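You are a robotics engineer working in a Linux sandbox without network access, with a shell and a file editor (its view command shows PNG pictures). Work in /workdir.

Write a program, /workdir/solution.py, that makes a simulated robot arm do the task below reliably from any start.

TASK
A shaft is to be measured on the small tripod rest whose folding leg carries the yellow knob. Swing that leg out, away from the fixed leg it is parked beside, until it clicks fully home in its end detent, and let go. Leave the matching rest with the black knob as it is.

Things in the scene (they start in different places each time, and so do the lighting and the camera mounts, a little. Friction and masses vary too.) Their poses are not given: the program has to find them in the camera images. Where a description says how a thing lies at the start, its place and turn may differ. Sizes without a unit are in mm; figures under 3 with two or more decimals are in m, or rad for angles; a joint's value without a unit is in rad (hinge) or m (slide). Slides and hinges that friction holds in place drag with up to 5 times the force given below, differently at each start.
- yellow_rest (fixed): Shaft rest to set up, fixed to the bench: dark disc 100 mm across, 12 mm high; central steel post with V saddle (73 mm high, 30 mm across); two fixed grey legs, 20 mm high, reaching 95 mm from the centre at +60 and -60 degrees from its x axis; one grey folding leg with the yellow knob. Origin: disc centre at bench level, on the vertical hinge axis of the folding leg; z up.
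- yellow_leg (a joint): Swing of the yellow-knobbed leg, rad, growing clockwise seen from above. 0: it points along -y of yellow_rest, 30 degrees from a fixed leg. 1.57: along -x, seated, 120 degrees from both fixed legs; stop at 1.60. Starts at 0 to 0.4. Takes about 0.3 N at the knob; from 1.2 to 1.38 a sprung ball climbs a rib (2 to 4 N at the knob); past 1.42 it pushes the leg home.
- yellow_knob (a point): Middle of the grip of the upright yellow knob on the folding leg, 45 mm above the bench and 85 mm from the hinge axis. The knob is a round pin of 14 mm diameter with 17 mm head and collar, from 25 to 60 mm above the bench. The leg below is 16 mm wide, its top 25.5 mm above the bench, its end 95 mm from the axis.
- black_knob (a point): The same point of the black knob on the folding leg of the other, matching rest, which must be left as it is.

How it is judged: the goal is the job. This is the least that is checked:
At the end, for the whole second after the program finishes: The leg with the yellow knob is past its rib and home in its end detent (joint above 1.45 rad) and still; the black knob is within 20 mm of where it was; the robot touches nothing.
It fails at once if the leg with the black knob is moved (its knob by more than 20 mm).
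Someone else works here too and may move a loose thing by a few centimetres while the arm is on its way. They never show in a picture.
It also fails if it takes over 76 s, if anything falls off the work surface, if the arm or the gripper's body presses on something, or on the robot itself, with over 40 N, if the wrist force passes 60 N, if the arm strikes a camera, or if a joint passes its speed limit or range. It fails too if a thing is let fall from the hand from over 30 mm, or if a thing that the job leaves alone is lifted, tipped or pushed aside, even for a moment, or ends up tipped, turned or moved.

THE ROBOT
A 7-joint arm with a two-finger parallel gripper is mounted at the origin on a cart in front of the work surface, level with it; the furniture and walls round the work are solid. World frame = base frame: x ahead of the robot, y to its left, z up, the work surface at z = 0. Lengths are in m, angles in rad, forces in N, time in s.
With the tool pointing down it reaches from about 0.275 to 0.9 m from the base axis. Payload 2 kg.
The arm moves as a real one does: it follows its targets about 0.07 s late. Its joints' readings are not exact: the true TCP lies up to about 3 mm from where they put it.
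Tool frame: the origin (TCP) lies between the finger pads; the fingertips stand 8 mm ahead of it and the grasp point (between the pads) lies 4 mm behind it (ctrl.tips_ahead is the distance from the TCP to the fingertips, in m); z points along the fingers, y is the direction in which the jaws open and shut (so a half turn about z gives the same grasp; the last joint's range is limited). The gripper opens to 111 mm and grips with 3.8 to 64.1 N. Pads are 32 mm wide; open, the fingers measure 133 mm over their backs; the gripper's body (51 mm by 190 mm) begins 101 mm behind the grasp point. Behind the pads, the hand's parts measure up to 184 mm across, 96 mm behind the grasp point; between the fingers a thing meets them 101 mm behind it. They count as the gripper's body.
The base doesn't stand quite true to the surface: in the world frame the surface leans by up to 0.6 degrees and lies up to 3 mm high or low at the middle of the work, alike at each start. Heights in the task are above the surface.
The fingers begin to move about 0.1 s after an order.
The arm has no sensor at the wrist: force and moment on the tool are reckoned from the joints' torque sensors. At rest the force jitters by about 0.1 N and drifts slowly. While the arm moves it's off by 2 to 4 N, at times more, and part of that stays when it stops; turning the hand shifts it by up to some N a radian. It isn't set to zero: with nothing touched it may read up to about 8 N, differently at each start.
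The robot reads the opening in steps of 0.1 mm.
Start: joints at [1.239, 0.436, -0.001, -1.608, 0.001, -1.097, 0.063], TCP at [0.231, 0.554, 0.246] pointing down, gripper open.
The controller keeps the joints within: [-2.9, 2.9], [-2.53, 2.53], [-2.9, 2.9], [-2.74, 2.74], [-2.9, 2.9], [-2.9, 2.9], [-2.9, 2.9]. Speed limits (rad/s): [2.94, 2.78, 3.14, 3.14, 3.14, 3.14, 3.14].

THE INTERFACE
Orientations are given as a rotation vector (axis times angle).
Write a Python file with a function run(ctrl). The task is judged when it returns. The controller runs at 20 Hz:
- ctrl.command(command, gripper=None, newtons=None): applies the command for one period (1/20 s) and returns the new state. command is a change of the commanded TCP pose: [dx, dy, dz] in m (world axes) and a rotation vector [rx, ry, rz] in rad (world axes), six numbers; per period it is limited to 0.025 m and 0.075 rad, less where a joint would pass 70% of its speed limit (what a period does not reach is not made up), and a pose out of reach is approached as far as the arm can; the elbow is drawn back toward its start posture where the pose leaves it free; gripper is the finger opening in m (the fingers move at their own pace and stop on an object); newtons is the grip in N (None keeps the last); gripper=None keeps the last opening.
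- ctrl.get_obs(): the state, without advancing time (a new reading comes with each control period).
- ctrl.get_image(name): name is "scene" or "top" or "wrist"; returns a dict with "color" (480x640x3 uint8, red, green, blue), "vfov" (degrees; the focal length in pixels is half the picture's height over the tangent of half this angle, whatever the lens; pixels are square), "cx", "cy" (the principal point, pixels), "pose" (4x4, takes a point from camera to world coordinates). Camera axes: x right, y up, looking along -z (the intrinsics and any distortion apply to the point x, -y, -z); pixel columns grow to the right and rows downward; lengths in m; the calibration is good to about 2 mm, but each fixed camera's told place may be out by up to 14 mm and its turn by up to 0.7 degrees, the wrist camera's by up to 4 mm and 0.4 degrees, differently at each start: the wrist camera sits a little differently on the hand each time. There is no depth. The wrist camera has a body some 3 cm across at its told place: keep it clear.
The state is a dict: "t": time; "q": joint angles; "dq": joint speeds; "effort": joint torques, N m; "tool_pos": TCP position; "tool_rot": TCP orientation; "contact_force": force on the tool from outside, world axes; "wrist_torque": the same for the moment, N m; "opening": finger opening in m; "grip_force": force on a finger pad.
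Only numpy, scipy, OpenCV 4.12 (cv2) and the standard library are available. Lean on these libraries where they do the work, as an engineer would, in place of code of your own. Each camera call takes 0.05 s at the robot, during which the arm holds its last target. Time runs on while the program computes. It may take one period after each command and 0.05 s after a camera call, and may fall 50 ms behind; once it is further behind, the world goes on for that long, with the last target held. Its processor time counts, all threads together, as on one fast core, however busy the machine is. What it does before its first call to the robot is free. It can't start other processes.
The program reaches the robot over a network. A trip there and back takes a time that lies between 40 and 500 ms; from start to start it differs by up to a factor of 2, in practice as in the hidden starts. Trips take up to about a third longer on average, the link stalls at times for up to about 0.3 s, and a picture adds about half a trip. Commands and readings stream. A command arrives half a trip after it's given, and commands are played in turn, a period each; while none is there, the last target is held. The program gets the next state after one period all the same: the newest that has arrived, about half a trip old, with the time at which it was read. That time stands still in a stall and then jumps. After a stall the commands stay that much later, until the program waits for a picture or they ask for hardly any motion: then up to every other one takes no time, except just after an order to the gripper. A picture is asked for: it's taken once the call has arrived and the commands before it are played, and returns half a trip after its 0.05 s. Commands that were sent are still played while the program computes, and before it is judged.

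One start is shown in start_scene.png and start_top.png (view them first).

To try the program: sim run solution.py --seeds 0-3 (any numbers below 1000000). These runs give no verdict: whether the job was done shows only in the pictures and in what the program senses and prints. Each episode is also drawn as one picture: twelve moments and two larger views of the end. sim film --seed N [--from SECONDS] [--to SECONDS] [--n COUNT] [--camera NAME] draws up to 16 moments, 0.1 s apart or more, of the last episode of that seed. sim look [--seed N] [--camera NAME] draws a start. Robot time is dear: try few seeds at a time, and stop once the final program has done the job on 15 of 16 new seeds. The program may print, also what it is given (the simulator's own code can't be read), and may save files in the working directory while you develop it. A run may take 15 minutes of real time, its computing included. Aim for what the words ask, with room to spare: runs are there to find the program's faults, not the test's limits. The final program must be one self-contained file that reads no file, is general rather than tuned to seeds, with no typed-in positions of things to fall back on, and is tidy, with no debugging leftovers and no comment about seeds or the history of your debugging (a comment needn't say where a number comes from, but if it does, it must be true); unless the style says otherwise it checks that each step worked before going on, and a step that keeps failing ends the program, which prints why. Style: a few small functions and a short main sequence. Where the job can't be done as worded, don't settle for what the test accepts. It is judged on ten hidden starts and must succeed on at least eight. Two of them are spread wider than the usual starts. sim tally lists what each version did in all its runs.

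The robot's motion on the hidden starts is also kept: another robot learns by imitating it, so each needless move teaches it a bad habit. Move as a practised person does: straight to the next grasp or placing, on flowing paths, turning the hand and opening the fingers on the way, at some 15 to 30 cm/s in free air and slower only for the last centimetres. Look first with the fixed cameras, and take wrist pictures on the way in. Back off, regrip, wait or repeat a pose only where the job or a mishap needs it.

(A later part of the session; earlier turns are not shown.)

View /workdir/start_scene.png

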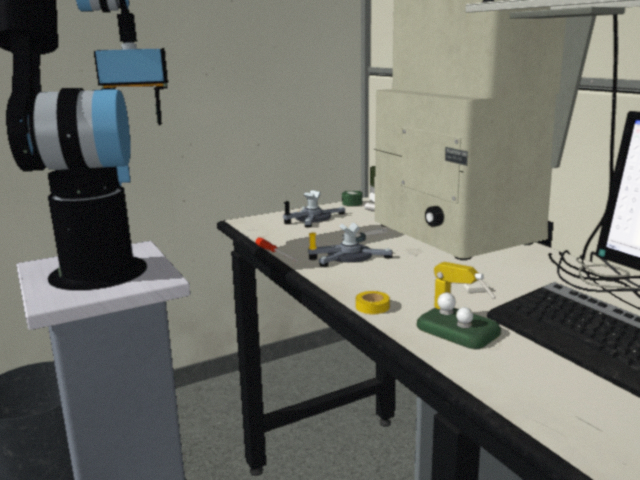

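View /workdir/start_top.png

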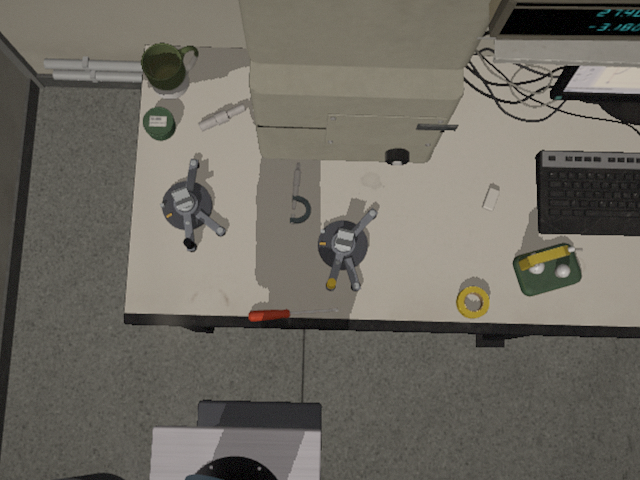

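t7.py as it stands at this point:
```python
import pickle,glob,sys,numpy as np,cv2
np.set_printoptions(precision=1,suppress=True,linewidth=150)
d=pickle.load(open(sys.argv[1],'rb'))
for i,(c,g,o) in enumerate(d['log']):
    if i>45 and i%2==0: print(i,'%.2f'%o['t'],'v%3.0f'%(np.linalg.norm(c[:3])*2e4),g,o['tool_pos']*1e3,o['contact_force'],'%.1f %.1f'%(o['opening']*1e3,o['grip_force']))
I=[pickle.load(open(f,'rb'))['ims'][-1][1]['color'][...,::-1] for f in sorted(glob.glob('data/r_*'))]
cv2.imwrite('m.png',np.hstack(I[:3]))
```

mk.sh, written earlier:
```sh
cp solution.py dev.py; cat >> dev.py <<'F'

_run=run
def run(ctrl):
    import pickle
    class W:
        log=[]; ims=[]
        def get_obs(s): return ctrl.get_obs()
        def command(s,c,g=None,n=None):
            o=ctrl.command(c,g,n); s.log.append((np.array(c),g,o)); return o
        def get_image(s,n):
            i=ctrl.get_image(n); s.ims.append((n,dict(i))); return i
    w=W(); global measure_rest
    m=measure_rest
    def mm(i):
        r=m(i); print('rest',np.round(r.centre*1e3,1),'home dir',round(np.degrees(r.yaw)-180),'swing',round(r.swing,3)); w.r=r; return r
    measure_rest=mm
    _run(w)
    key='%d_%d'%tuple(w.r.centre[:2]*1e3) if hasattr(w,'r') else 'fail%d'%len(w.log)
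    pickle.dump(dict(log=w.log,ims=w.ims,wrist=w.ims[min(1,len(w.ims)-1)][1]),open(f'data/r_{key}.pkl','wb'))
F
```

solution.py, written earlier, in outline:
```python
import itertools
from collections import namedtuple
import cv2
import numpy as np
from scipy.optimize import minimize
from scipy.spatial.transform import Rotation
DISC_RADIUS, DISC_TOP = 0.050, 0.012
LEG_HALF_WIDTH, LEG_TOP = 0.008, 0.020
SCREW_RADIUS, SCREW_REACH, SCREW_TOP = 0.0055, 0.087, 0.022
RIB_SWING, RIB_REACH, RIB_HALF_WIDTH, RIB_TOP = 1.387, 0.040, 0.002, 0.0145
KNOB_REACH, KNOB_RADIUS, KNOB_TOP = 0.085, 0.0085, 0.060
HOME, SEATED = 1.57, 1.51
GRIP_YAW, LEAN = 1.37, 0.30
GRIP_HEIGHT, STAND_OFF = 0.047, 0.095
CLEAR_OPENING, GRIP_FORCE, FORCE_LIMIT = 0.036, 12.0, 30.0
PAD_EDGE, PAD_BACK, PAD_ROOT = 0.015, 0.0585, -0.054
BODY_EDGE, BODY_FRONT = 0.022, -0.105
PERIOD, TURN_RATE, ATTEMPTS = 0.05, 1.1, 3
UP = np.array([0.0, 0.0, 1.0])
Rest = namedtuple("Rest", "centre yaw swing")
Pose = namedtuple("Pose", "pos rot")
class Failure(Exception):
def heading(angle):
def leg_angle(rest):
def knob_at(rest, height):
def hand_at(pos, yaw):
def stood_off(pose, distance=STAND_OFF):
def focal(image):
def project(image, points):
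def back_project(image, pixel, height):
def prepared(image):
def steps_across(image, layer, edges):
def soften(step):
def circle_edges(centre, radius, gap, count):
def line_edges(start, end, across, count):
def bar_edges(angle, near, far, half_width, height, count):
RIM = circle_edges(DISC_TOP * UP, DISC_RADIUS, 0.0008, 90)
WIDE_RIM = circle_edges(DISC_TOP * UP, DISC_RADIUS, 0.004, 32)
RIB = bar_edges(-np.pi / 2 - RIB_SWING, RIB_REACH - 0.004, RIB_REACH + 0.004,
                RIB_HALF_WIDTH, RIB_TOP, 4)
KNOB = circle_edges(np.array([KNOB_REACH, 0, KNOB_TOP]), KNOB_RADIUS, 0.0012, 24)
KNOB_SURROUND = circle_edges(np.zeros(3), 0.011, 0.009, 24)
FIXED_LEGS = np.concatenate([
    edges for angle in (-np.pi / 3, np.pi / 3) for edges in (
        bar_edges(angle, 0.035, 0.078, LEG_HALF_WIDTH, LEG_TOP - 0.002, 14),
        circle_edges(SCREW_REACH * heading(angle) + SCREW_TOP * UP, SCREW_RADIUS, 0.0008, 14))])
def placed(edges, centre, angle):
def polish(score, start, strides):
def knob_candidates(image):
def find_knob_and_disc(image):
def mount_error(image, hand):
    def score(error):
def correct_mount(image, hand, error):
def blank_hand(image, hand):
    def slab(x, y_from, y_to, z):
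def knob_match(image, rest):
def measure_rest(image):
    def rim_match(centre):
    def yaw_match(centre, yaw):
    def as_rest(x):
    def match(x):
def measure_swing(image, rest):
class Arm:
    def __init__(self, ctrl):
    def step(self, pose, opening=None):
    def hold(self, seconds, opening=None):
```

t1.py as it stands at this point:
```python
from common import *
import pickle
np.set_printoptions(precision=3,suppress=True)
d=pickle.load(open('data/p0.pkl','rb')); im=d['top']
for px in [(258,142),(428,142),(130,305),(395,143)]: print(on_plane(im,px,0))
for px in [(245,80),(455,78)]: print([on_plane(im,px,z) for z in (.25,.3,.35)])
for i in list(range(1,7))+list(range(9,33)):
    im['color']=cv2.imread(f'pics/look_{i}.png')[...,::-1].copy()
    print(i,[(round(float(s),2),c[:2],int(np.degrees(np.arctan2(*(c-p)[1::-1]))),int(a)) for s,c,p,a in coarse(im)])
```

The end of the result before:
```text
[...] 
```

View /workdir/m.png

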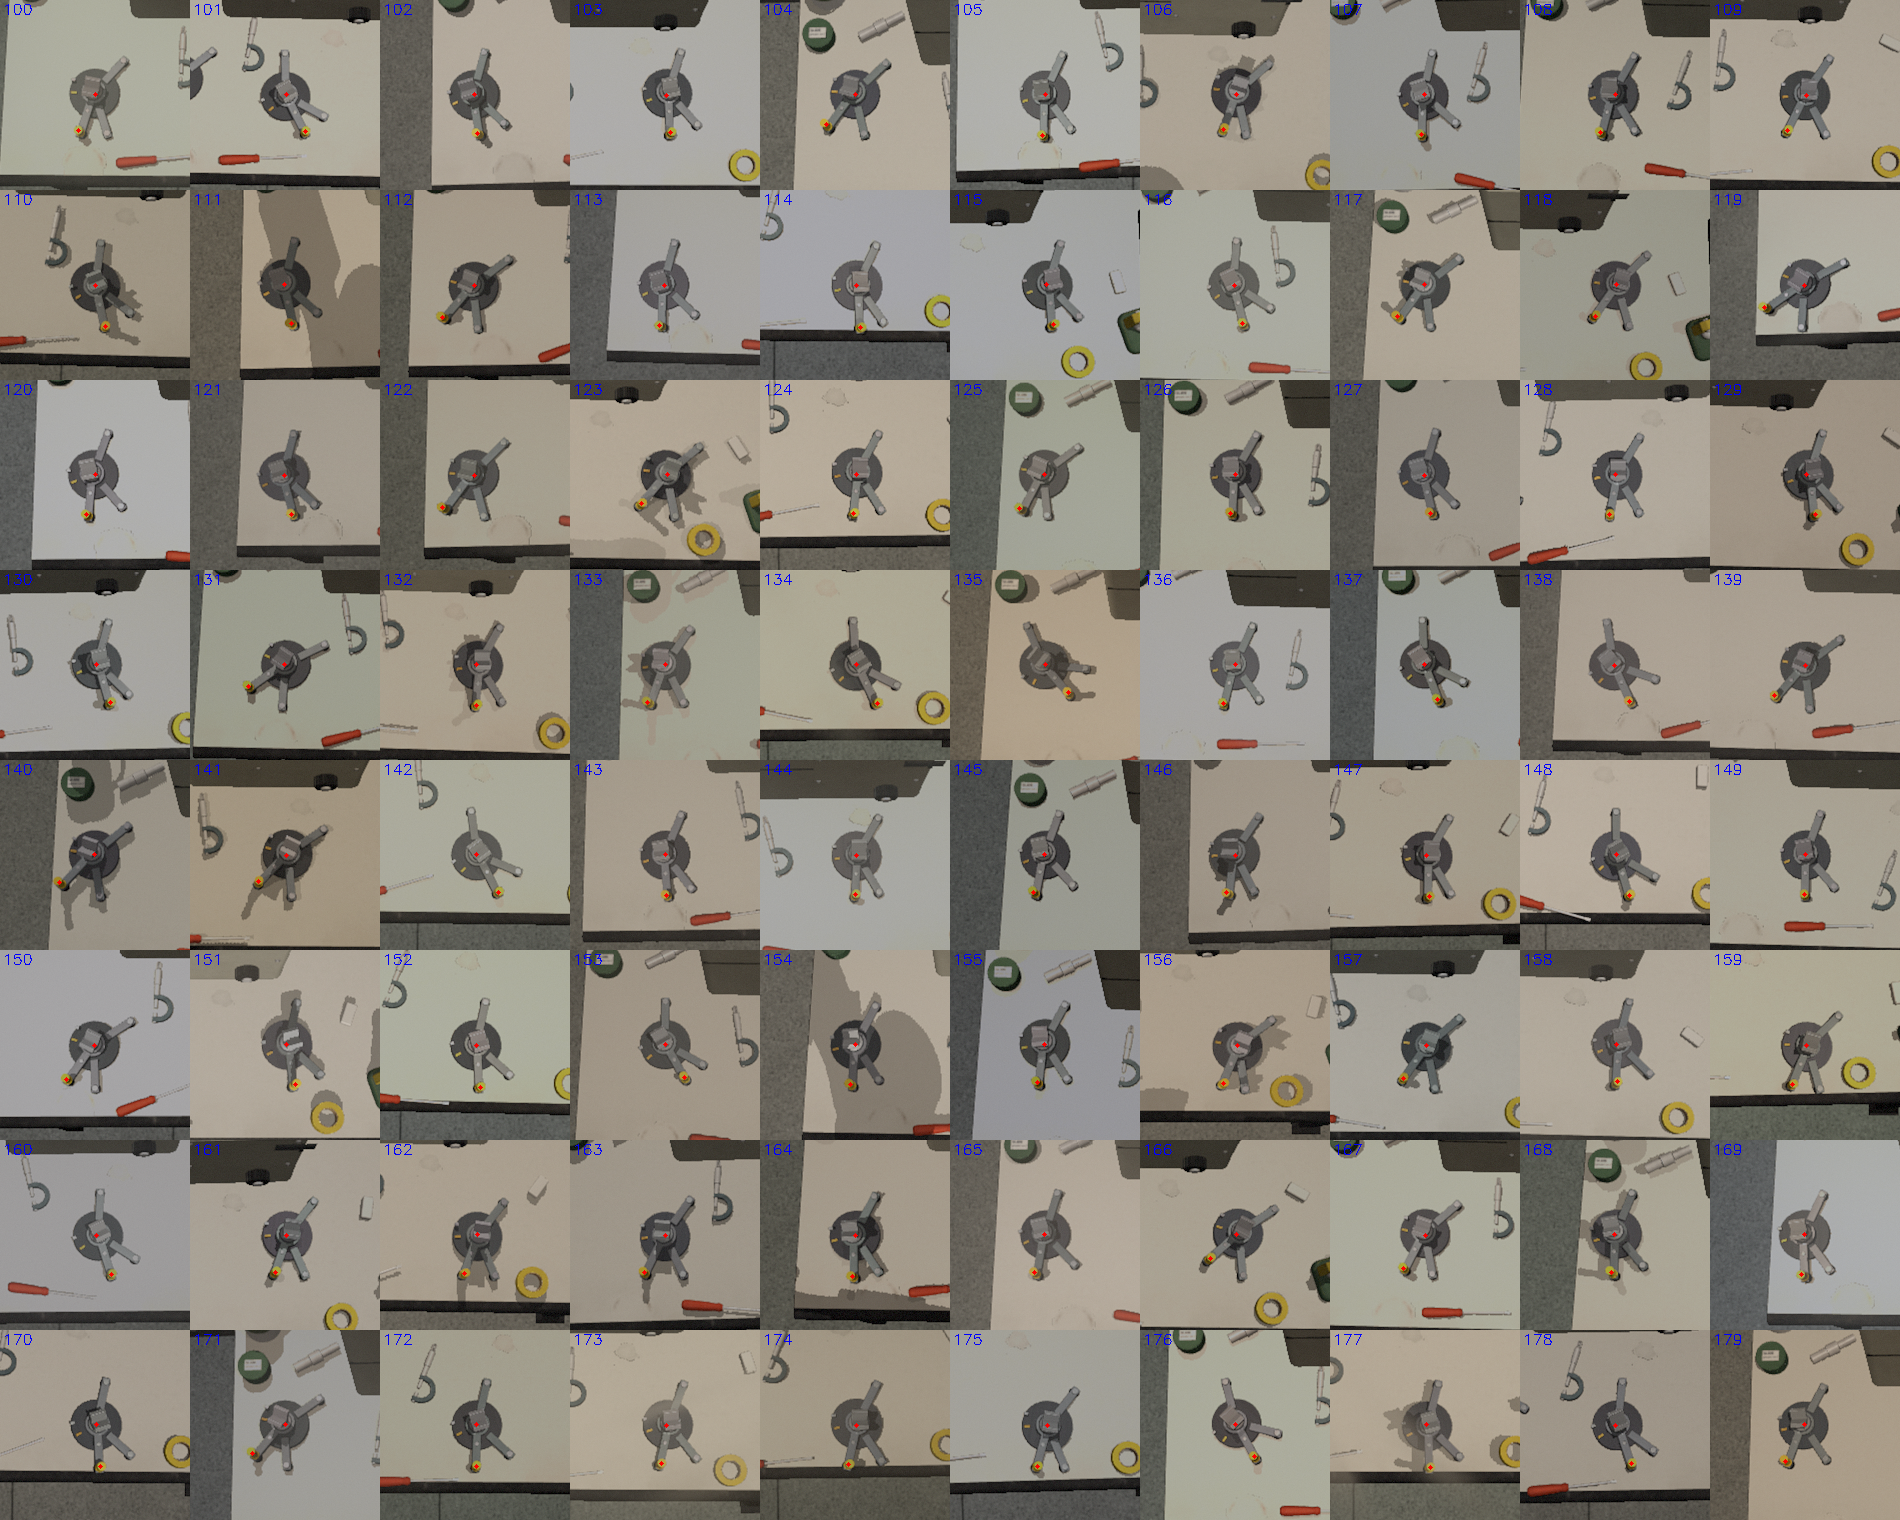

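```bash
cd /workdir; rm data/r_*; sh mk.sh; sim run dev.py --seeds 135,111,140,166,142,123 | grep -v drawn; python3 t4.py 'data/r_*'; cat > t9.py <<'E'
import pickle,glob,numpy as np,cv2
from solution import *
for f in sorted(glob.glob('data/r_*')):
    L=pickle.load(open(f,'rb'))['log']; Q=np.array([o['q'] for c,g,o in L]); print(f,'max|q|',abs(Q).max(0).round(2),'opening',min(o['opening'] for c,g,o in L))
E
python3 t9.py
```

View /workdir/m.png

```text
seed 135: ran (10.04 s)
  peaks (forces smoothed over 0.04 s; joint_speed as a share of its limit): {'wrist_N': 15.21, 'joint_speed': 0.46}
  printed:
    rest [583.9 112.3   7.3] home dir -214 swing 0.238
    Done: the leg is home, seen at 1.59 rad
seed 111: ran (10.47 s)
  peaks (forces smoothed over 0.04 s; joint_speed as a share of its limit): {'wrist_N': 15.57, 'joint_speed': 0.47}
  printed:
    rest [527.  145.1   5. ] home dir -252 swing 0.066
    Done: the leg is home, seen at 1.59 rad
seed 140: ran (10.4 s, 0.09 s of it while the program computed)
  peaks (forces smoothed over 0.04 s; joint_speed as a share of its limit): {'wrist_N': 13.11, 'joint_speed': 0.39}
  printed:
    rest [605.6 150.6   4.1] home dir 72 swing 0.369
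    Done: the leg is home, seen at 1.57 rad
seed 166: ran (11.85 s, 0.05 s of it while the program computed)
  peaks (forces smoothed over 0.04 s; joint_speed as a share of its limit): {'wrist_N': 8.28, 'joint_speed': 0.36}
  printed:
    rest [ 5.546e+02 -3.864e+02  5.000e-01] home dir 65 swing 0.355
    Done: the leg is home, seen at 1.57 rad
seed 142: ran (11.39 s)
  peaks (forces smoothed over 0.04 s; joint_speed as a share of its limit): {'wrist_N': 18.81, 'joint_speed': 0.42}
  printed:
    rest [ 475.9 -241.9    1.2] home dir -231 swing 0.186
    Done: the leg is home, seen at 1.59 rad
seed 123: ran (11.17 s)
  peaks (forces smoothed over 0.04 s; joint_speed as a share of its limit): {'wrist_N': 9.79, 'joint_speed': 0.36}
  printed:
    rest [ 533.9 -377.9   -1.7] home dir 71 swing 0.332
    Done: the leg is home, seen at 1.57 rad
6 run
data/r_475_-241.pkl [ 3.  -1.4 -1.8] [ 476.2 -241.3    1.6] -0.894 0.185 0.11 0.17 rim 1.90 legs 2.10 rib 0.57 knob 0.45
data/r_527_145.pkl [ 1.4 -1.  -2. ] [526.6 145.    5.9] -1.252 0.066 0.06 0.13 rim 1.62 legs 1.79 rib 0.35 knob 0.43
data/r_533_-377.pkl [ 0.9  0.2 -0.8] [ 534.  -377.3   -1.1] 4.374 0.335 0.06 0.12 rim 1.65 legs 1.53 rib 0.51 knob 0.61
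data/r_554_-386.pkl [-0.5 -2.2 -4.3] [ 554.7 -385.8    0.8] 4.278 0.355 0.09 0.17 rim 1.42 legs 1.21 rib 0.60 knob 0.50
data/r_583_112.pkl [ 1.2  1.1 -6. ] [583.7 112.9   7.5] -0.592 0.239 0.06 0.14 rim 1.68 legs 1.66 rib 0.43 knob 0.53
data/r_605_150.pkl [ 0.   0.9 -1. ] [605.4 150.2   4.6] 4.393 0.369 0.07 0.13 rim 1.57 legs 1.12 rib 0.57 knob 0.55
data/r_475_-241.pkl max|q| [1.24 0.64 0.39 2.26 0.95 1.1  2.42] opening 0.015982
data/r_527_145.pkl max|q| [1.24 0.79 0.68 2.23 0.81 1.1  1.78] opening 0.01586
data/r_533_-377.pkl max|q| [1.24 0.72 0.32 2.18 0.63 1.14 2.3 ] opening 0.01586
data/r_554_-386.pkl max|q| [1.24 0.74 0.32 2.18 0.58 1.15 2.27] opening 0.01586
data/r_583_112.pkl max|q| [1.24 0.67 0.59 2.14 0.76 1.1  1.8 ] opening 0.01586
data/r_605_150.pkl max|q| [1.24 0.78 0.41 1.96 0.53 1.1  1.48] opening 0.01586
```

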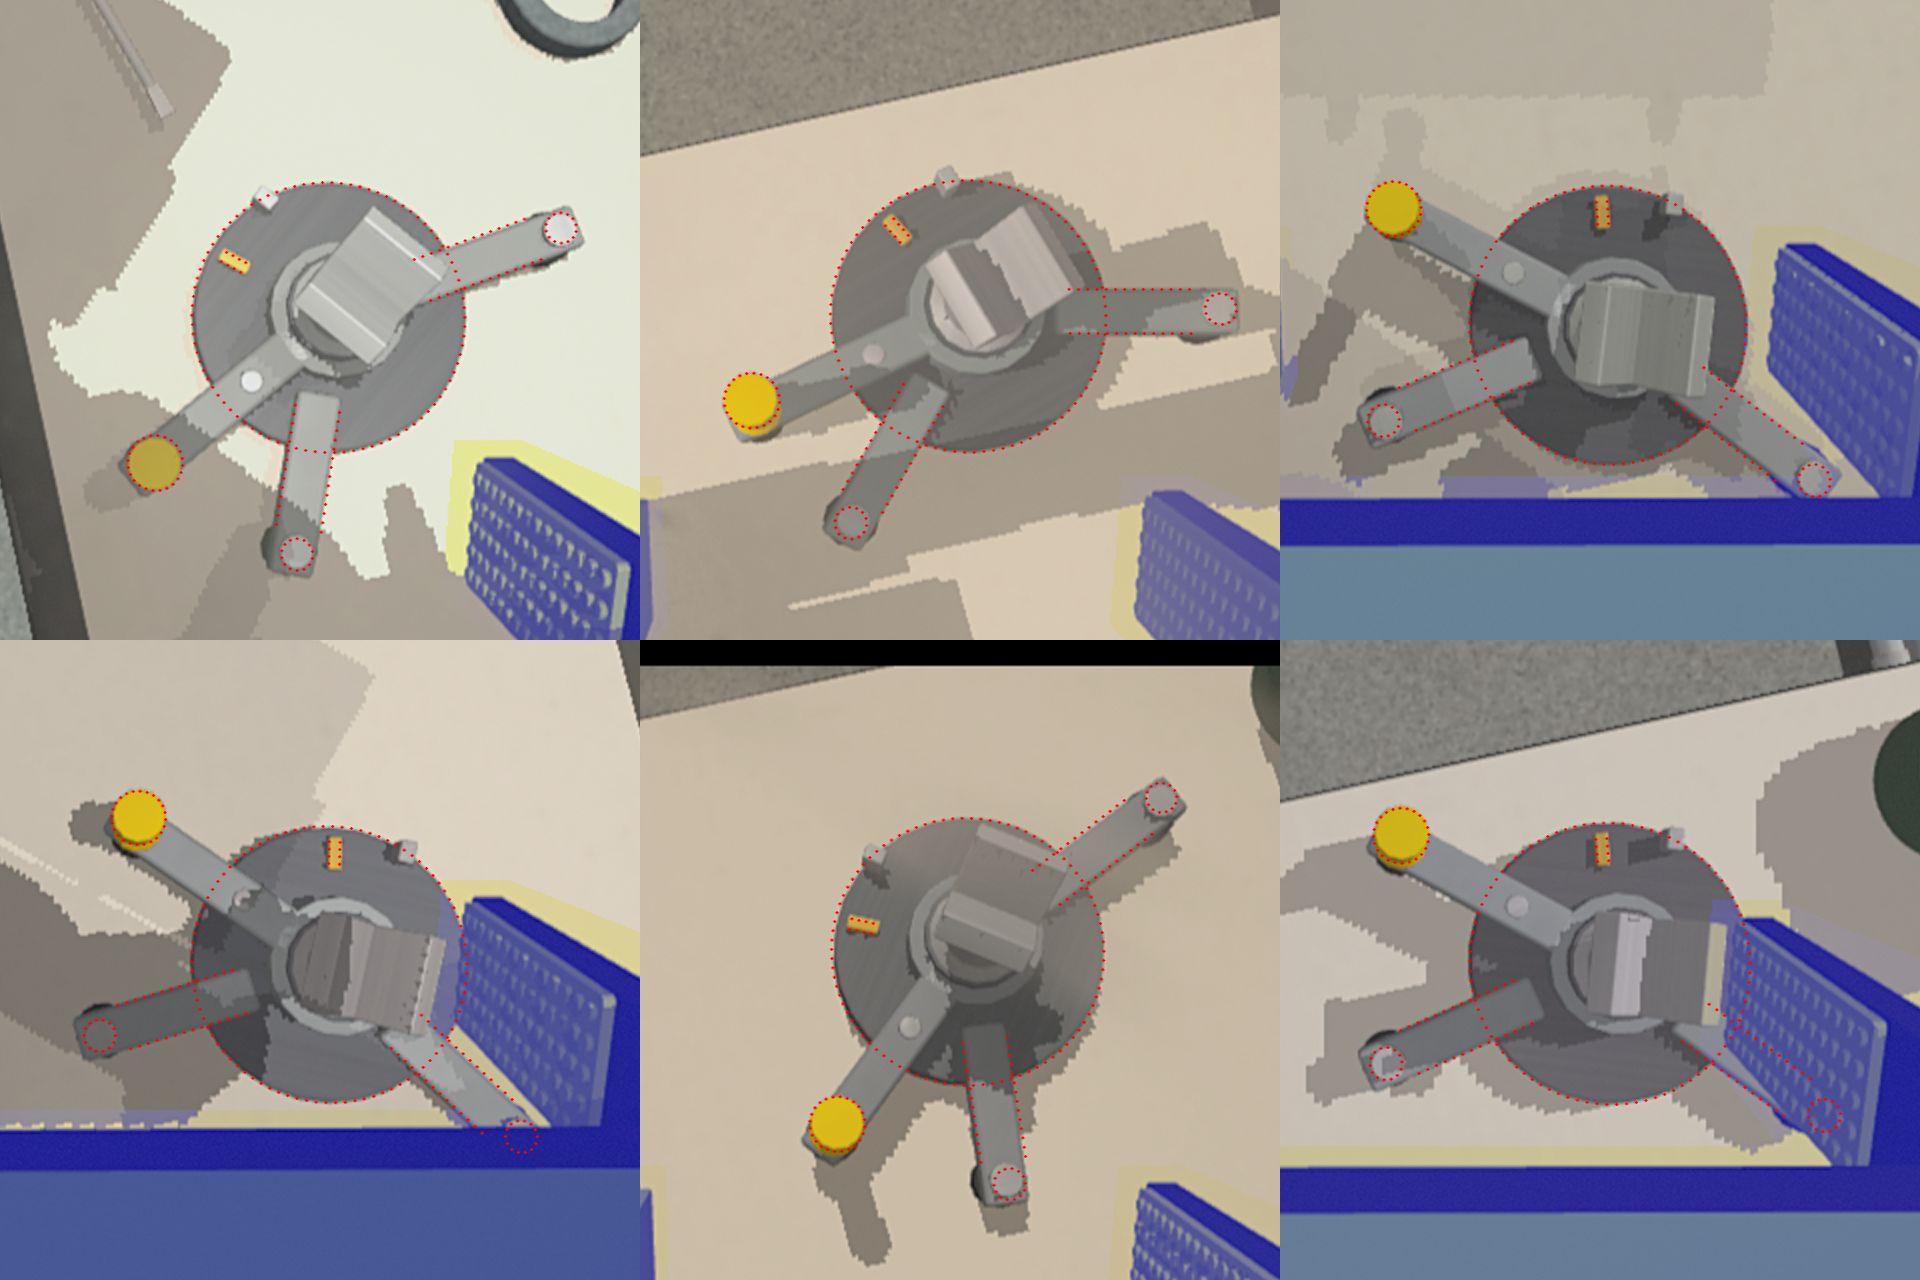

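```bash
cd /workdir; for s in $(seq 25 64); do f=$(sim look --seed $s --camera wrist | sed 's/picture: //'); mv $f w/$s.png; done; cat > t10.py <<'E'
import pickle,glob,numpy as np,cv2,solution as S
from solution import *
np.set_printoptions(precision=1,suppress=True,linewidth=200)
d=pickle.load(open('data/p0.pkl','rb')); o=d['obs']; hand=Pose(o['tool_pos'],Rotation.from_rotvec(o['tool_rot']))
I=[prepared(dict(d['wrist'],color=cv2.imread(f)[...,::-1].copy())) for f in sorted(glob.glob('w/*'))]
for g in [(.015,.0585,-.054),(.0145,.0592,-.053),(.0145,.059,-.054),(.0145,.059,-.052)]:
    S.PAD_EDGE,S.PAD_BACK,S.PAD_ROOT=g
    E=np.array([mount_error(i,hand) for i in I])*1e3; print(g,E.mean(0),E.std(0),E.min(0),E.max(0),np.linalg.norm(E,axis=1).max())
E
python3 t10.py; python3 t7.py data/r_475* | tail -42
```

```text
(0.015, 0.0585, -0.054) [ 0.4  0.2 -2. ] [1.9 1.5 1.8] [-3.1 -3.1 -5.4] [3.8 3.5 1.3] 6.056163760983079
(0.0145, 0.0592, -0.053) [ 0.6 -0.1 -2.7] [1.9 1.5 1.8] [-3.  -3.4 -6. ] [4.1 3.3 0.7] 6.688233729043896
(0.0145, 0.059, -0.054) [ 0.4  0.  -3.2] [1.9 1.5 1.8] [-3.2 -3.3 -6.6] [3.9 3.4 0.2] 7.132778873615954
(0.0145, 0.059, -0.052) [ 0.4  0.  -1.2] [1.9 1.5 1.8] [-3.2 -3.3 -4.6] [3.9 3.3 2.1] 5.245119994216289
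88 5.32 v164 0.036 [ 408.8 -301.5  137.1] [-2.  -2.5 -0. ] 68.0 0.0
90 5.42 v200 0.036 [ 406.4 -302.9  136.1] [-1.7 -2.5  0.2] 41.4 0.0
92 5.53 v187 0.036 [ 403.9 -303.6  131.9] [-2.3 -2.7  0.6] 36.6 0.0
94 5.62 v128 0.036 [ 401.5 -302.8  123.2] [-2.9 -3.1  0.4] 36.1 0.0
96 5.72 v 55 0.036 [ 399.6 -299.1  106. ] [-2.6 -3.2 -0.3] 36.0 0.0
98 5.83 v  7 0.036 [ 399.1 -293.7   86.4] [-2.5 -3.3 -1.3] 36.0 0.0
100 5.92 v  0 0.0 [ 399.1 -287.7   67.5] [-2.7 -2.8 -1.5] 36.0 0.0
102 6.02 v  0 0.0 [ 399.2 -283.4   54.7] [-2.8 -3.  -1.4] 36.0 0.0
104 6.12 v  0 0.0 [ 400.  -281.3   48.1] [-3.1 -2.5 -1.7] 36.0 0.0
106 6.22 v  0 0.0 [ 400.9 -281.6   47.8] [-3.2 -2.9 -1.3] 36.0 0.0
108 6.32 v  0 0.0 [ 401.2 -282.3   48.7] [-3.2 -3.2 -1.5] 24.3 0.0
110 6.42 v  1 None [ 401.1 -282.5   48.9] [-4.1 -4.3 -3.8] 16.0 12.0
112 6.53 v 12 None [ 401.  -282.5   48.9] [-4.2 -4.6 -1.6] 16.0 12.0
114 6.62 v 30 None [ 401.  -282.4   48.9] [-4.4 -4.7  0.1] 16.0 12.0
116 6.72 v 52 None [ 401.  -282.4   48.8] [-4.9 -5.   1.1] 16.0 12.0
118 6.83 v 72 None [ 400.9 -282.2   48.8] [-5.4 -5.5  3.2] 16.0 12.0
120 6.92 v 86 None [ 400.4 -281.3   48.7] [-4.7 -5.5  6.5] 16.0 12.0
122 7.03 v 89 None [ 399.1 -278.5   48.7] [-6.4 -7.7 10.1] 16.0 12.0
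124 7.12 v 89 None [ 397.1 -273.9   48.7] [-5.7 -6.  10.9] 16.0 12.0
126 7.22 v 89 None [ 394.8 -267.4   48.8] [-4.6 -4.   9.4] 16.0 12.0
128 7.32 v 89 None [ 392.9 -259.9   48.8] [-2.4 -4.4  8. ] 16.0 12.0
130 7.42 v 89 None [ 391.5 -250.2   49. ] [-2.3 -3.8  6. ] 16.0 12.0
132 7.53 v 89 None [ 391.2 -241.2   49. ] [-2.7 -3.7  6.4] 16.0 12.0
134 7.62 v 89 None [ 391.8 -232.2   49.1] [-1.8 -5.3  6. ] 16.0 12.0
136 7.72 v 89 None [ 393.4 -223.4   49.1] [-0.6 -4.5  7.4] 16.0 12.0
138 7.83 v 80 None [ 395.9 -214.8   49.2] [-0.7 -4.5  8.6] 16.0 12.0
140 7.92 v 63 None [ 399.2 -206.5   49.3] [-2.4 -5.   9. ] 16.0 12.0
142 8.03 v 41 None [ 403.4 -198.5   49.3] [-1.6 -3.2 10.1] 16.0 12.0
144 8.12 v 20 None [ 407.8 -191.8   49.3] [-2.3 -4.6 10.7] 16.0 12.0
146 8.22 v  5 None [ 413.4 -184.8   49.4] [-0.3 -4.   7.9] 16.0 12.0
148 8.32 v  0 0.036 [ 418.6 -179.5   49.6] [ 0.8 -4.1  0.6] 16.0 12.0
150 8.42 v  0 0.036 [ 421.7 -176.6   49.7] [ 0.1 -6.7 -3.8] 16.0 12.0
152 8.52 v  0 0.036 [ 423.6 -174.9   49.6] [ 0.4 -5.7  0.7] 16.0 12.0
154 8.62 v 23 None [ 423.7 -174.8   49.3] [-2.  -3.  15.6] 16.0 12.0
156 8.72 v 81 None [ 423.6 -174.9   49.1] [ 1.1 -4.5 -2. ] 18.1 0.0
158 8.82 v144 None [ 422.8 -175.3   48.5] [ 1.2 -4.6 -0.7] 33.4 0.0
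160 8.92 v181 None [ 422.4 -175.5   48.4] [ 1.6 -4.7 -0.9] 35.6 0.0
162 9.03 v184 None [ 421.7 -176.    50.1] [ 1.5 -5.1 -1.9] 36.0 0.0
164 9.12 v168 None [ 418.8 -175.9   56.7] [ 1.8 -5.1 -3.2] 36.0 0.0
166 9.22 v114 None [ 413.5 -175.9   69.7] [ 1.3 -5.  -2.8] 36.0 0.0
168 9.32 v 49 None [ 408.5 -175.8   87.4] [ 1.2 -5.5 -1.6] 36.0 0.0
170 9.43 v  6 None [ 403.8 -175.3  105.9] [ 1.3 -5.  -0.5] 36.0 0.0
```

```bash
cd /workdir; sed -i 's/for g in \[.*/for g in [(.0145,.0585,-.052)]:/' t10.py; python3 t10.py
sed -i 's/PAD_EDGE, PAD_BACK, PAD_ROOT = .*/PAD_EDGE, PAD_BACK, PAD_ROOT = 0.0145, 0.0585, -0.052/' solution.py
cp solution.py fault.py; cat >> fault.py <<'E'

_sh,_mr=swing_home,measure_rest; n=[0,0]
def swing_home(a,r,y):
    global HOME
    n[0]+=1; HOME=1.1 if n[0]==1 else 1.57; _sh(a,r,y)
def measure_rest(i):
    n[1]+=1
    if n[1]==1: raise Failure('injected')
    return _mr(i)
E
sim run fault.py --seeds 7; cat solution.py | sed -n '225,400p'
```

```text
(0.0145, 0.0585, -0.052) [-0.1  0.2 -0.1] [1.9 1.5 1.8] [-3.7 -3.1 -3.3] [3.3 3.5 3.1] 4.657349161354694
seed 7: ran (16.08 s)
  peaks (forces smoothed over 0.04 s; joint_speed as a share of its limit): {'wrist_N': 13.83, 'joint_speed': 0.35}
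  printed:
    Looking again: injected
    The leg is only at 1.11 rad
    Done: the leg is home, seen at 1.58 rad
seed 7 drawn, picture: /workdir/pics/film_21_7.png
1 run
        rib = steps_across(image, "yellow", placed(RIB, centre, yaw))
        return soften(np.linalg.norm(legs, axis=-1)).mean() - 2 * rib.mean()

    def as_rest(x):
        return Rest(x[:3], x[3], x[3] - np.pi / 2 - x[4])

    def match(x):
        return rim_match(x[:3]) + yaw_match(x[:3], x[3]) + 2 * knob_match(image, as_rest(x))

    knob, centre = find_knob_and_disc(image)
    nearby = centre + 0.001 * np.array(list(itertools.product(range(-6, 7), range(-6, 7), (-4, 0, 4))))
    rims = soften(steps_across(image, "log", nearby[:, None, None] + RIM[::2]).mean(-1)).mean(-1)
    centre = polish(rim_match, nearby[rims.argmax()], np.array([0.0007, 0.0007, 0.003]))
    angle = np.arctan2(knob[1] - centre[1], knob[0] - centre[0])
    yaw = max(angle + np.pi / 2 + np.arange(-0.1, 0.8, 0.01), key=lambda y: yaw_match(centre, y))
    x = polish(match, np.r_[centre, yaw, angle], np.array([0.0005, 0.0005, 0.002, 0.01, 0.01]))
    if rim_match(x[:3]) < 0.6 or yaw_match(x[:3], x[3]) < 0.6 or knob_match(image, as_rest(x)) < 0.12:
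        raise Failure("the wrist picture does not match the rest")
    return as_rest(x)


def measure_swing(image, rest):
    """The same rest, with the leg where the wrist picture now shows it."""
    rest = max((rest._replace(swing=swing) for swing in np.arange(-0.1, 1.7, 0.005)),
               key=lambda guess: knob_match(image, guess))
    if knob_match(image, rest) < 0.08:
        raise Failure("the yellow knob is not to be seen on its arc")
    return rest


# ---------------------------------------------------------------- motion

class Arm:
    """Streams smooth moves to the controller and keeps track of the commanded pose."""

    def __init__(self, ctrl):
        self.ctrl = ctrl
        self.state = ctrl.get_obs()
        self.pose = Pose(np.array(self.state["tool_pos"]), Rotation.from_rotvec(self.state["tool_rot"]))

    def step(self, pose, opening=None):
        turn = (pose.rot * self.pose.rot.inv()).as_rotvec()
        self.state = self.ctrl.command(np.r_[pose.pos - self.pose.pos, turn], opening, GRIP_FORCE)
        self.pose = pose

    def hold(self, seconds, opening=None):
        for _ in range(round(seconds / PERIOD)):
            self.step(self.pose, opening)

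    def follow(self, path, cruise_time, ramp, opening=None, guarded=True):
        """Run `path` from 0 to 1, easing in and out; False if a rise in force cut it short."""
        duration = max(cruise_time, ramp) + ramp
        times = np.linspace(0, duration, int(np.ceil(duration / PERIOD)) + 2)[1:-1]
        speeds = np.sin(np.pi / 2 * np.minimum(np.minimum(times, duration - times) / ramp, 1)) ** 2
        resting_force = np.array(self.state["contact_force"])
        for share in np.cumsum(speeds) / speeds.sum():
            self.step(path(share), opening)
            if guarded and np.linalg.norm(self.state["contact_force"] - resting_force) > FORCE_LIMIT:
                return False
        return True

    def move(self, goal, speed, ramp, via=None, **options):
        """Go to `goal`, straight or on a curve that rounds the corner `via`."""
        start = self.pose
        via = (start.pos + goal.pos) / 2 if via is None else via
        turn = (goal.rot * start.rot.inv()).as_rotvec()
        length = np.linalg.norm(via - start.pos) + np.linalg.norm(goal.pos - via)

        def path(s):
            return Pose((1 - s) ** 2 * start.pos + 2 * s * (1 - s) * via + s ** 2 * goal.pos,
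                        Rotation.from_rotvec(s * turn) * start.rot)

        return self.follow(path, max(length / speed, np.linalg.norm(turn) / TURN_RATE), ramp, **options)

    def picture(self, camera):
        return prepared(self.ctrl.get_image(camera))


# ---------------------------------------------------------------- the job

def retried(look, remedy=None):
    """The result of `look`; if it fails it is tried again, after `remedy` if there is one."""
    for _ in range(ATTEMPTS - 1):
        try:
            return look()
        except Failure as failure:
            print(f"Looking again: {failure}")
            if remedy:
                remedy()
    return look()


def approach(arm):
    """Find the rest from above and bring the open hand over it, the knob clear of the fingers."""
    knob, centre = retried(lambda: find_knob_and_disc(arm.picture("top")))
    inward, ahead = 0.4 * (centre - knob), heading(GRIP_YAW)
    aim = np.r_[(knob + inward - max(inward @ ahead, 0) * ahead)[:2], GRIP_HEIGHT]
    if not arm.move(stood_off(hand_at(aim, GRIP_YAW)), speed=0.28, ramp=0.6):
        raise Failure("the arm met something on its way to the rest")
    arm.hold(0.1)


def widen_view(arm):
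    arm.move(stood_off(arm.pose, 0.05), speed=0.15, ramp=0.3)
    arm.hold(0.1)


def survey(arm):
    """The rest as the wrist camera sees it, and that camera's mount error."""
    image = arm.picture("wrist")
    error = mount_error(image, arm.pose)
    correct_mount(image, arm.pose, error)
    blank_hand(image, arm.pose)
    return measure_rest(image), error


def pinch(arm, grip):
    """Come down round the knob and close on it; True if it is held."""
    if not arm.move(grip, speed=0.2, ramp=0.5, via=stood_off(grip).pos, opening=CLEAR_OPENING):
        return False
    for _ in range(round(2.0 / PERIOD)):
        arm.hold(PERIOD, opening=0.0)
        if arm.state["grip_force"] > GRIP_FORCE / 2:
            return 0.011 < arm.state["opening"] < 0.026
    return False


def let_go(arm):
    arm.hold(0.25, opening=CLEAR_OPENING)
    arm.move(stood_off(arm.pose), speed=0.2, ramp=0.4, guarded=False)


def swing_home(arm, rest, yaw_at_zero):
    """Take the knob, carry it round the hinge to the detent, let go and rise."""
    def grip(share):
        swing = rest.swing + share * (HOME - rest.swing)
        return hand_at(knob_at(rest._replace(swing=swing), GRIP_HEIGHT), yaw_at_zero - swing)

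    if not pinch(arm, grip(0.0)):
        print("The knob was not gripped")
    elif not arm.follow(grip, (HOME - rest.swing) / TURN_RATE, ramp=0.6):
        print("The swing met too much resistance")
    let_go(arm)


def inspect(arm, rest, error):
    image = arm.picture("wrist")
    correct_mount(image, arm.pose, error)
    return measure_swing(image, rest)


def run(ctrl):
    arm = Arm(ctrl)
    try:
        approach(arm)
        rest, error = retried(lambda: survey(arm), lambda: widen_view(arm))
        yaw_at_zero = GRIP_YAW + rest.swing
        for _ in range(ATTEMPTS):
            swing_home(arm, rest, yaw_at_zero)
            rest = retried(lambda: inspect(arm, rest, error))
            if rest.swing > SEATED:
                print(f"Done: the leg is home, seen at {rest.swing:.2f} rad")
                return
            print(f"The leg is only at {rest.swing:.2f} rad")
        raise Failure(f"the leg is not home after {ATTEMPTS} tries")
    except Failure as failure:
        print(f"Stopped: {failure}")
```

```bash
cd /workdir; sim run solution.py --seeds 2000-2007 | sed 's/(forces smoothed.*limit)//' | grep -v printed
```

```text
seed 2000: ran (12.07 s, 0.07 s of it while the program computed)
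  peaks : {'wrist_N': 12.07, 'joint_speed': 0.43}
    Done: the leg is home, seen at 1.59 rad
seed 2001: ran (11.93 s)
  peaks : {'wrist_N': 14.0, 'joint_speed': 0.36}
    Done: the leg is home, seen at 1.59 rad
seed 2002: ran (11.6 s)
  peaks : {'wrist_N': 14.66, 'joint_speed': 0.4}
    Done: the leg is home, seen at 1.58 rad
seed 2003: ran (11.58 s, 0.06 s of it while the program computed)
  peaks : {'wrist_N': 13.79, 'joint_speed': 0.39}
    Done: the leg is home, seen at 1.59 rad
seed 2004: ran (12.21 s, 0.06 s of it while the program computed)
  peaks : {'wrist_N': 11.14, 'joint_speed': 0.38}
    Done: the leg is home, seen at 1.60 rad
seed 2005: ran (9.88 s, 0.05 s of it while the program computed)
  peaks : {'wrist_N': 16.88, 'joint_speed': 0.51}
    Done: the leg is home, seen at 1.59 rad
seed 2006: ran (10.66 s, 0.07 s of it while the program computed)
  peaks : {'wrist_N': 13.28, 'joint_speed': 0.43}
    Done: the leg is home, seen at 1.58 rad
seed 2007: ran (11.22 s)
  peaks : {'wrist_N': 15.82, 'joint_speed': 0.41}
    Done: the leg is home, seen at 1.58 rad
seed 2000 drawn, picture: /workdir/pics/film_29_2000.png
seed 2001 drawn, picture: /workdir/pics/film_29_2001.png
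seed 2002 drawn, picture: /workdir/pics/film_29_2002.png
seed 2003 drawn, picture: /workdir/pics/film_29_2003.png
seed 2004 drawn, picture: /workdir/pics/film_29_2004.png
seed 2005 drawn, picture: /workdir/pics/film_29_2005.png
seed 2006 drawn, picture: /workdir/pics/film_29_2006.png
seed 2007 drawn, picture: /workdir/pics/film_29_2007.png
8 run
```

```bash
cd /workdir; sim run solution.py --seeds 2008-2015 | sed 's/(forces smoothed.*limit)//' | grep -v -e printed -e drawn; python3 -c "
import cv2,numpy as np,glob
F=sorted(glob.glob('pics/film_*_20[01]?.png'),key=lambda f:f[-8:])
I=[cv2.imread(f)[675:] for f in F]
W=[cv2.resize(i[:,:600],(480,360),interpolation=cv2.INTER_AREA) for i in I]; T=[i[20:320,110:590] for i in [i[:,600:] for i in I]]
for n,X in (('m',W),('m2',T)): cv2.imwrite(n+'.png',np.vstack([np.hstack(X[k:k+4]) for k in range(0,16,4)]))
"; sim tally
```

View /workdir/m.png

View /workdir/m2.png

```text
seed 2008: ran (11.28 s)
  peaks : {'wrist_N': 22.16, 'joint_speed': 0.38}
    Done: the leg is home, seen at 1.58 rad
seed 2009: ran (10.73 s)
  peaks : {'wrist_N': 15.22, 'joint_speed': 0.44}
    Done: the leg is home, seen at 1.57 rad
seed 2010: ran (10.52 s, 0.12 s of it while the program computed)
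  peaks : {'wrist_N': 14.25, 'joint_speed': 0.41}
    Done: the leg is home, seen at 1.57 rad
seed 2011: ran (11.67 s)
  peaks : {'wrist_N': 14.58, 'joint_speed': 0.42}
    Done: the leg is home, seen at 1.58 rad
seed 2012: ran (10.07 s)
  peaks : {'wrist_N': 13.08, 'joint_speed': 0.44}
    Done: the leg is home, seen at 1.58 rad
seed 2013: ran (11.67 s, 0.16 s of it while the program computed)
  peaks : {'wrist_N': 18.46, 'joint_speed': 0.4}
    Done: the leg is home, seen at 1.59 rad
seed 2014: ran (9.86 s)
  peaks : {'wrist_N': 15.86, 'joint_speed': 0.45}
    Done: the leg is home, seen at 1.60 rad
seed 2015: ran (11.78 s, 0.12 s of it while the program computed)
  peaks : {'wrist_N': 10.48, 'joint_speed': 0.38}
    Done: the leg is home, seen at 1.60 rad
8 run
version 1, probe.py: 2 runs, on seeds 1-2; peak wrist force 0 N, highest fall 0 mm, largest shift of a thing to be left alone 0 mm
version 2, probe.py: 4 runs, on seeds 13,20,25,28; peak wrist force 1 N, highest fall 0 mm, largest shift of a thing to be left alone 0 mm
version 3, probe.py: 5 runs, on seeds 1,13,15,20,28; peak wrist force 1 N, highest fall 0 mm, largest shift of a thing to be left alone 0 mm
version 4, dev.py: 3 runs, on seeds 1,13,28; peak wrist force 16 N, highest fall 0 mm, largest shift of a thing to be left alone 0 mm
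version 5, dev.py: 6 runs, on seeds 111,123,135,140,142,166; peak wrist force 19 N, highest fall 0 mm, largest shift of a thing to be left alone 0 mm
version 6, fault.py: 1 runs, on seeds 7; peak wrist force 14 N, highest fall 0 mm, largest shift of a thing to be left alone 0 mm
version 7, solution.py as it stands: 16 runs, on seeds 2000-2015; peak wrist force 22 N, highest fall 0 mm, largest shift of a thing to be left alone 0 mm
```

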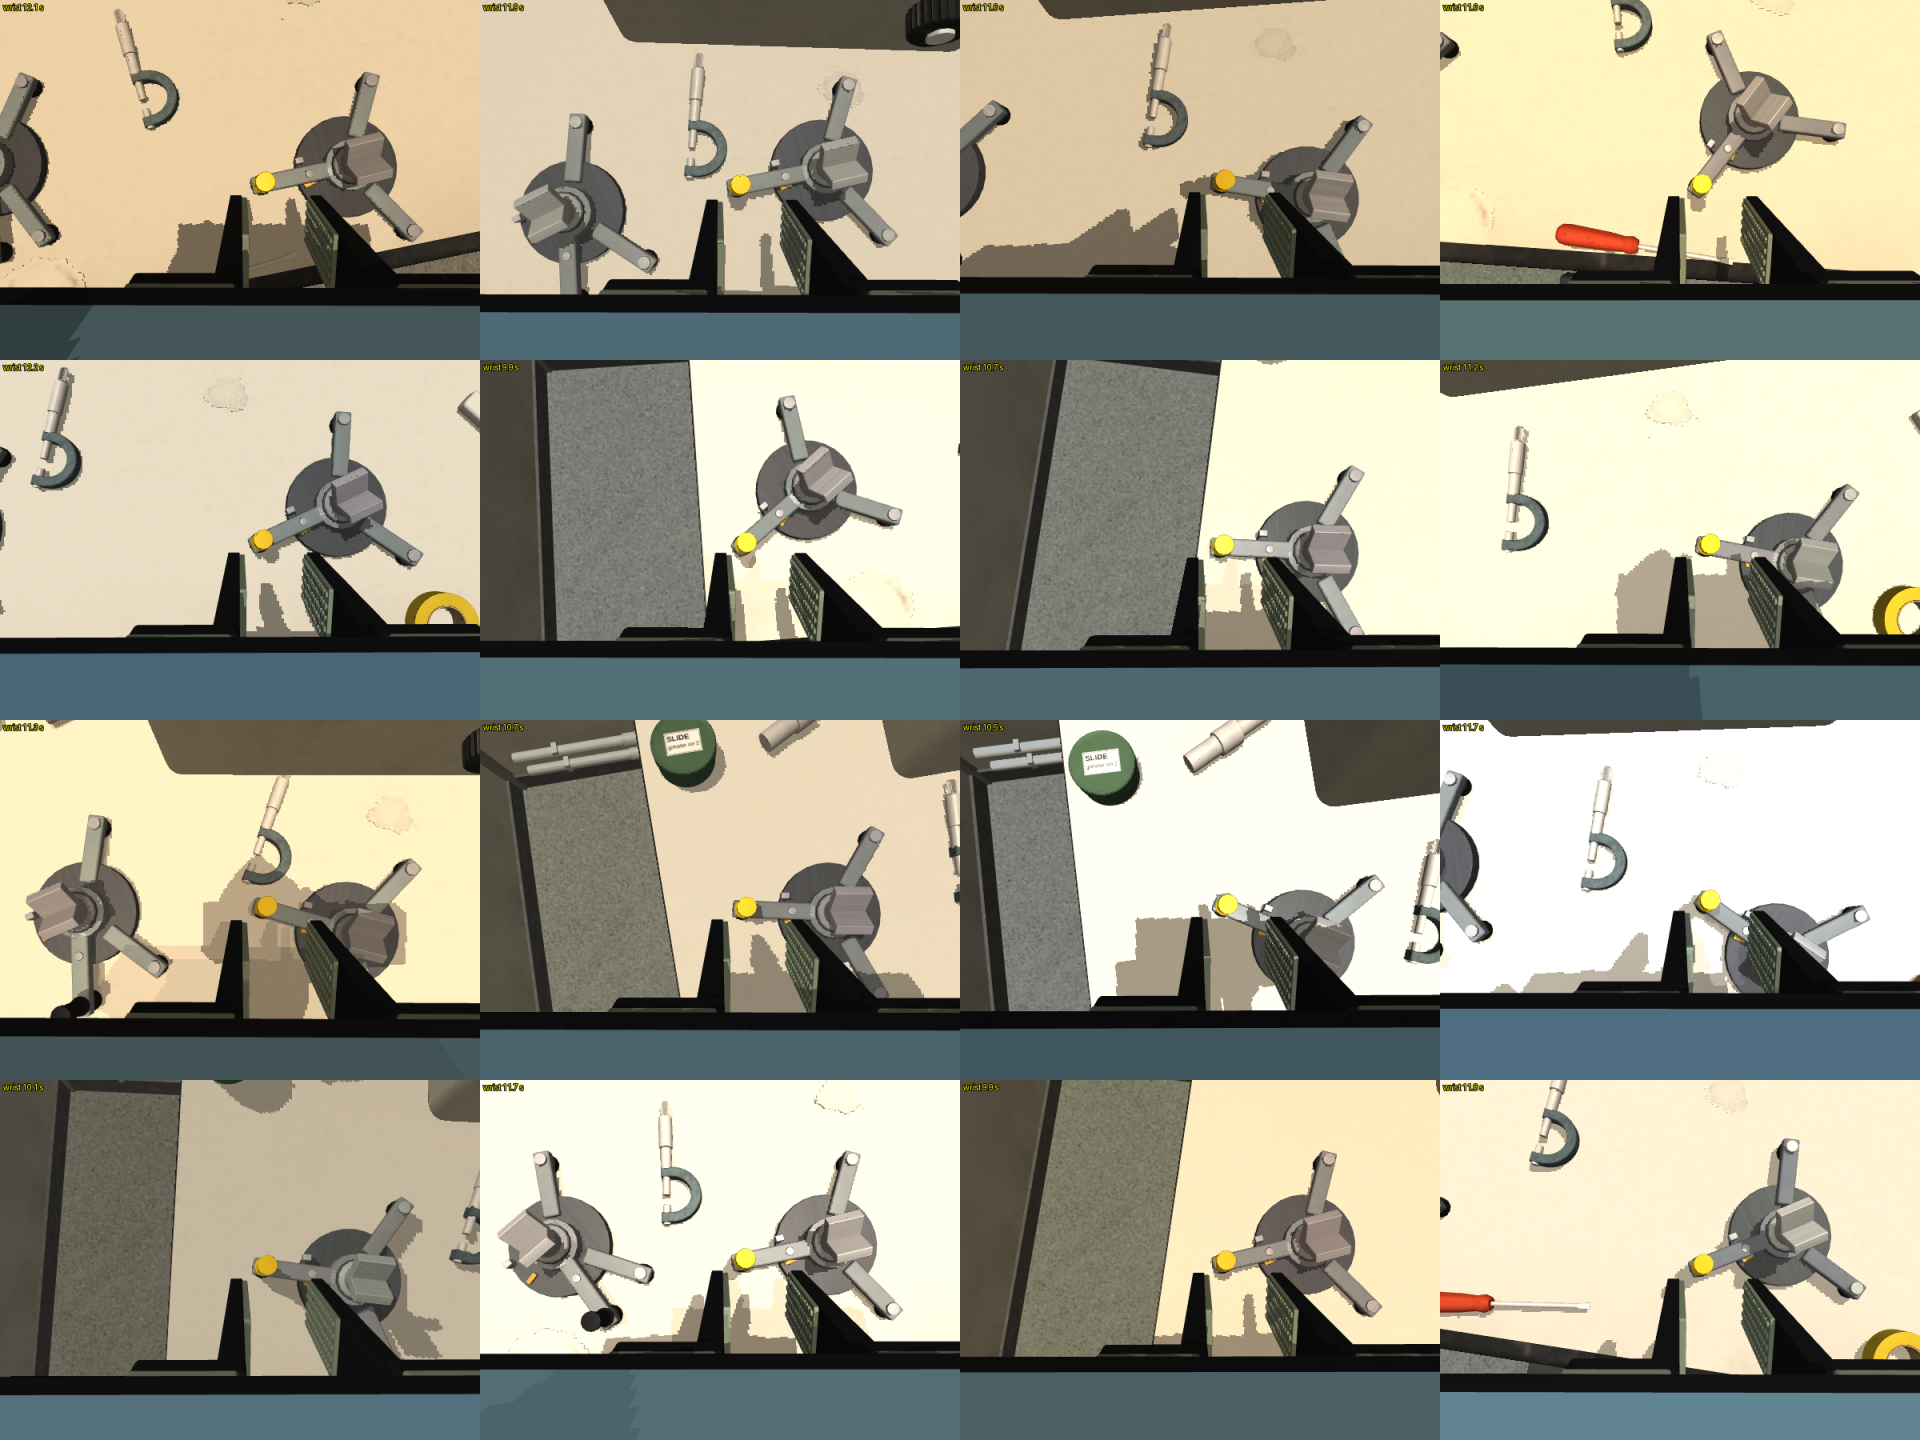

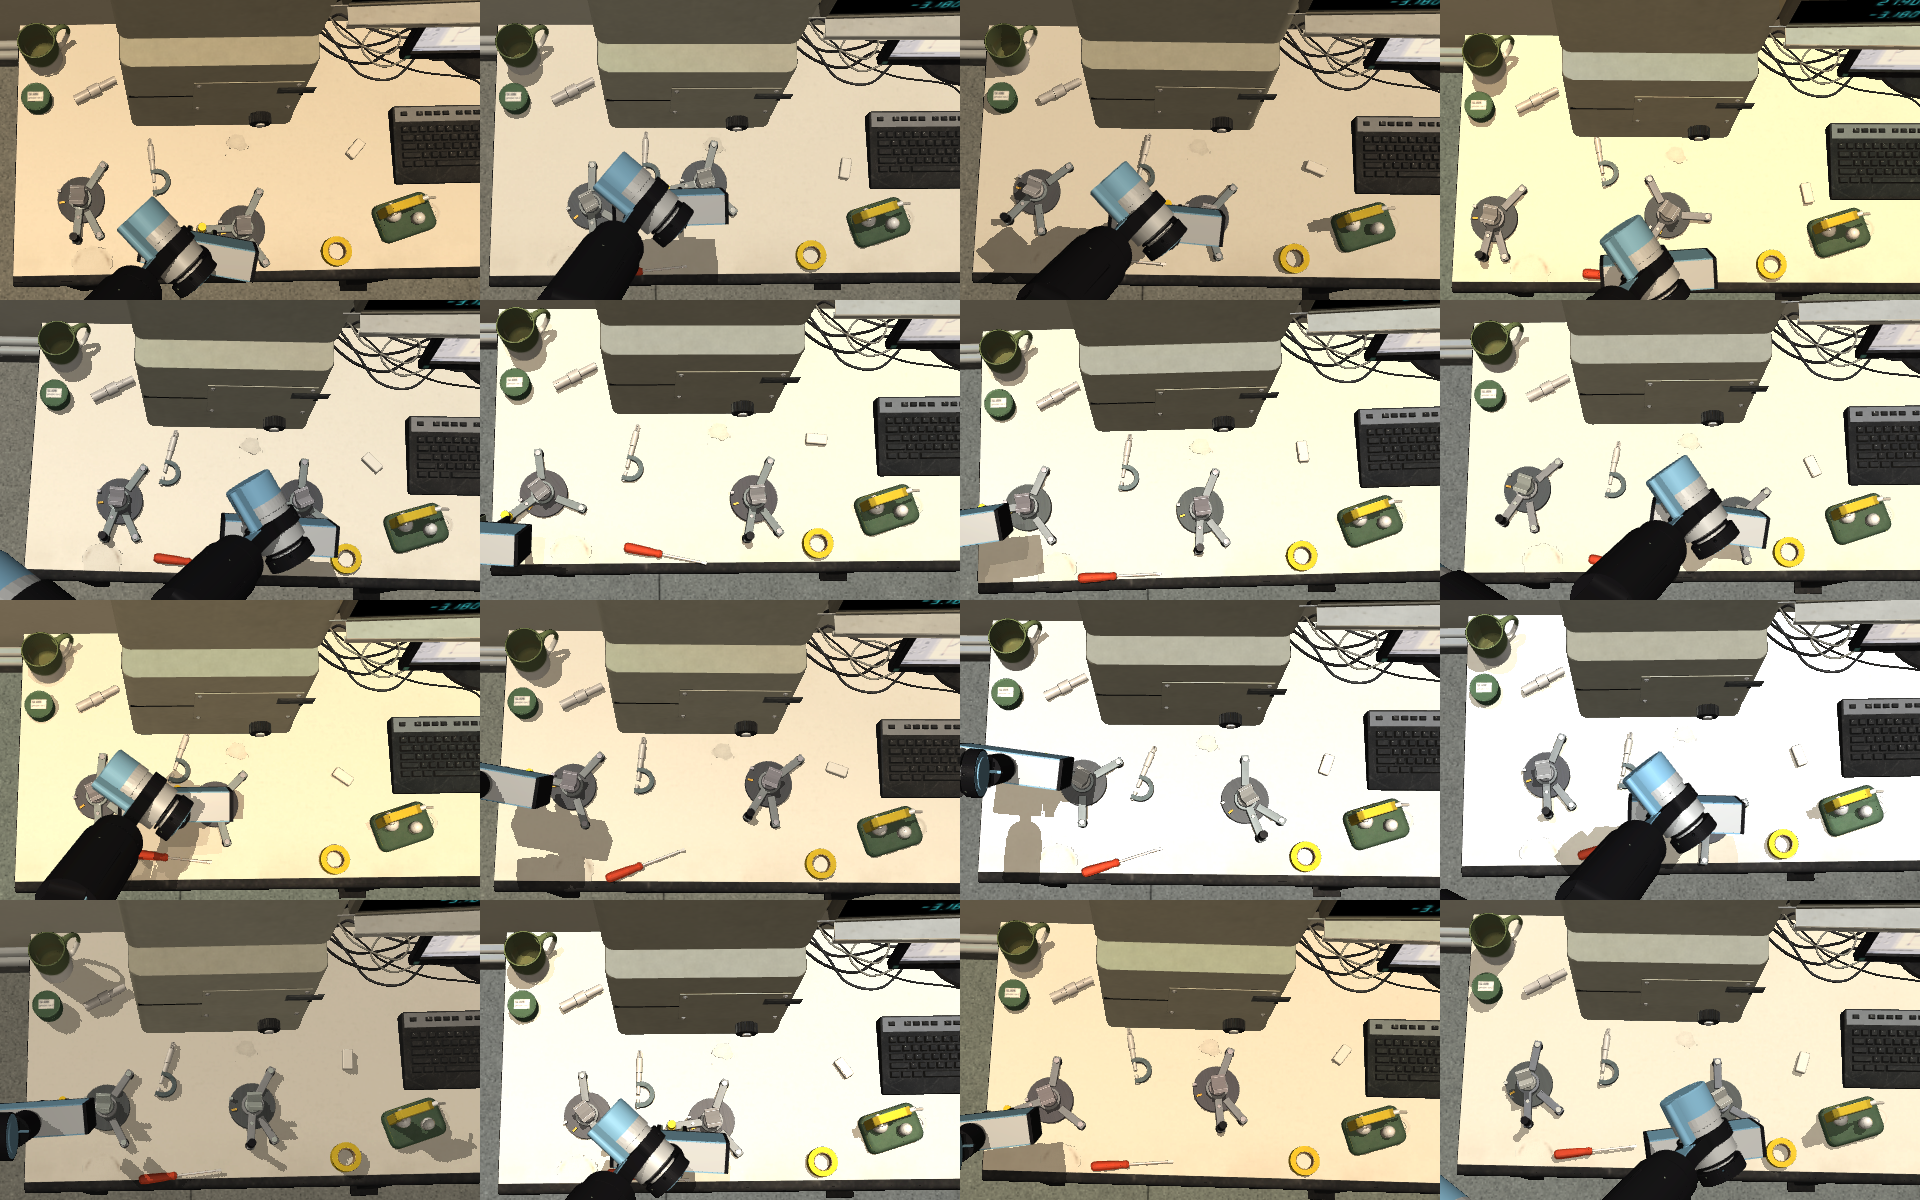

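```bash
cd /workdir; rm -rf t?.py t10.py common.py probe.py dev.py fault.py mk.sh m.png m2.png s0.png s1.png w tops data __pycache__; ls; sim tally | tail -1
```

```text
pics
solution.py
start_scene.png
start_top.png
version 7, solution.py as it stands: 16 runs, on seeds 2000-2015; peak wrist force 22 N, highest fall 0 mm, largest shift of a thing to be left alone 0 mm
```

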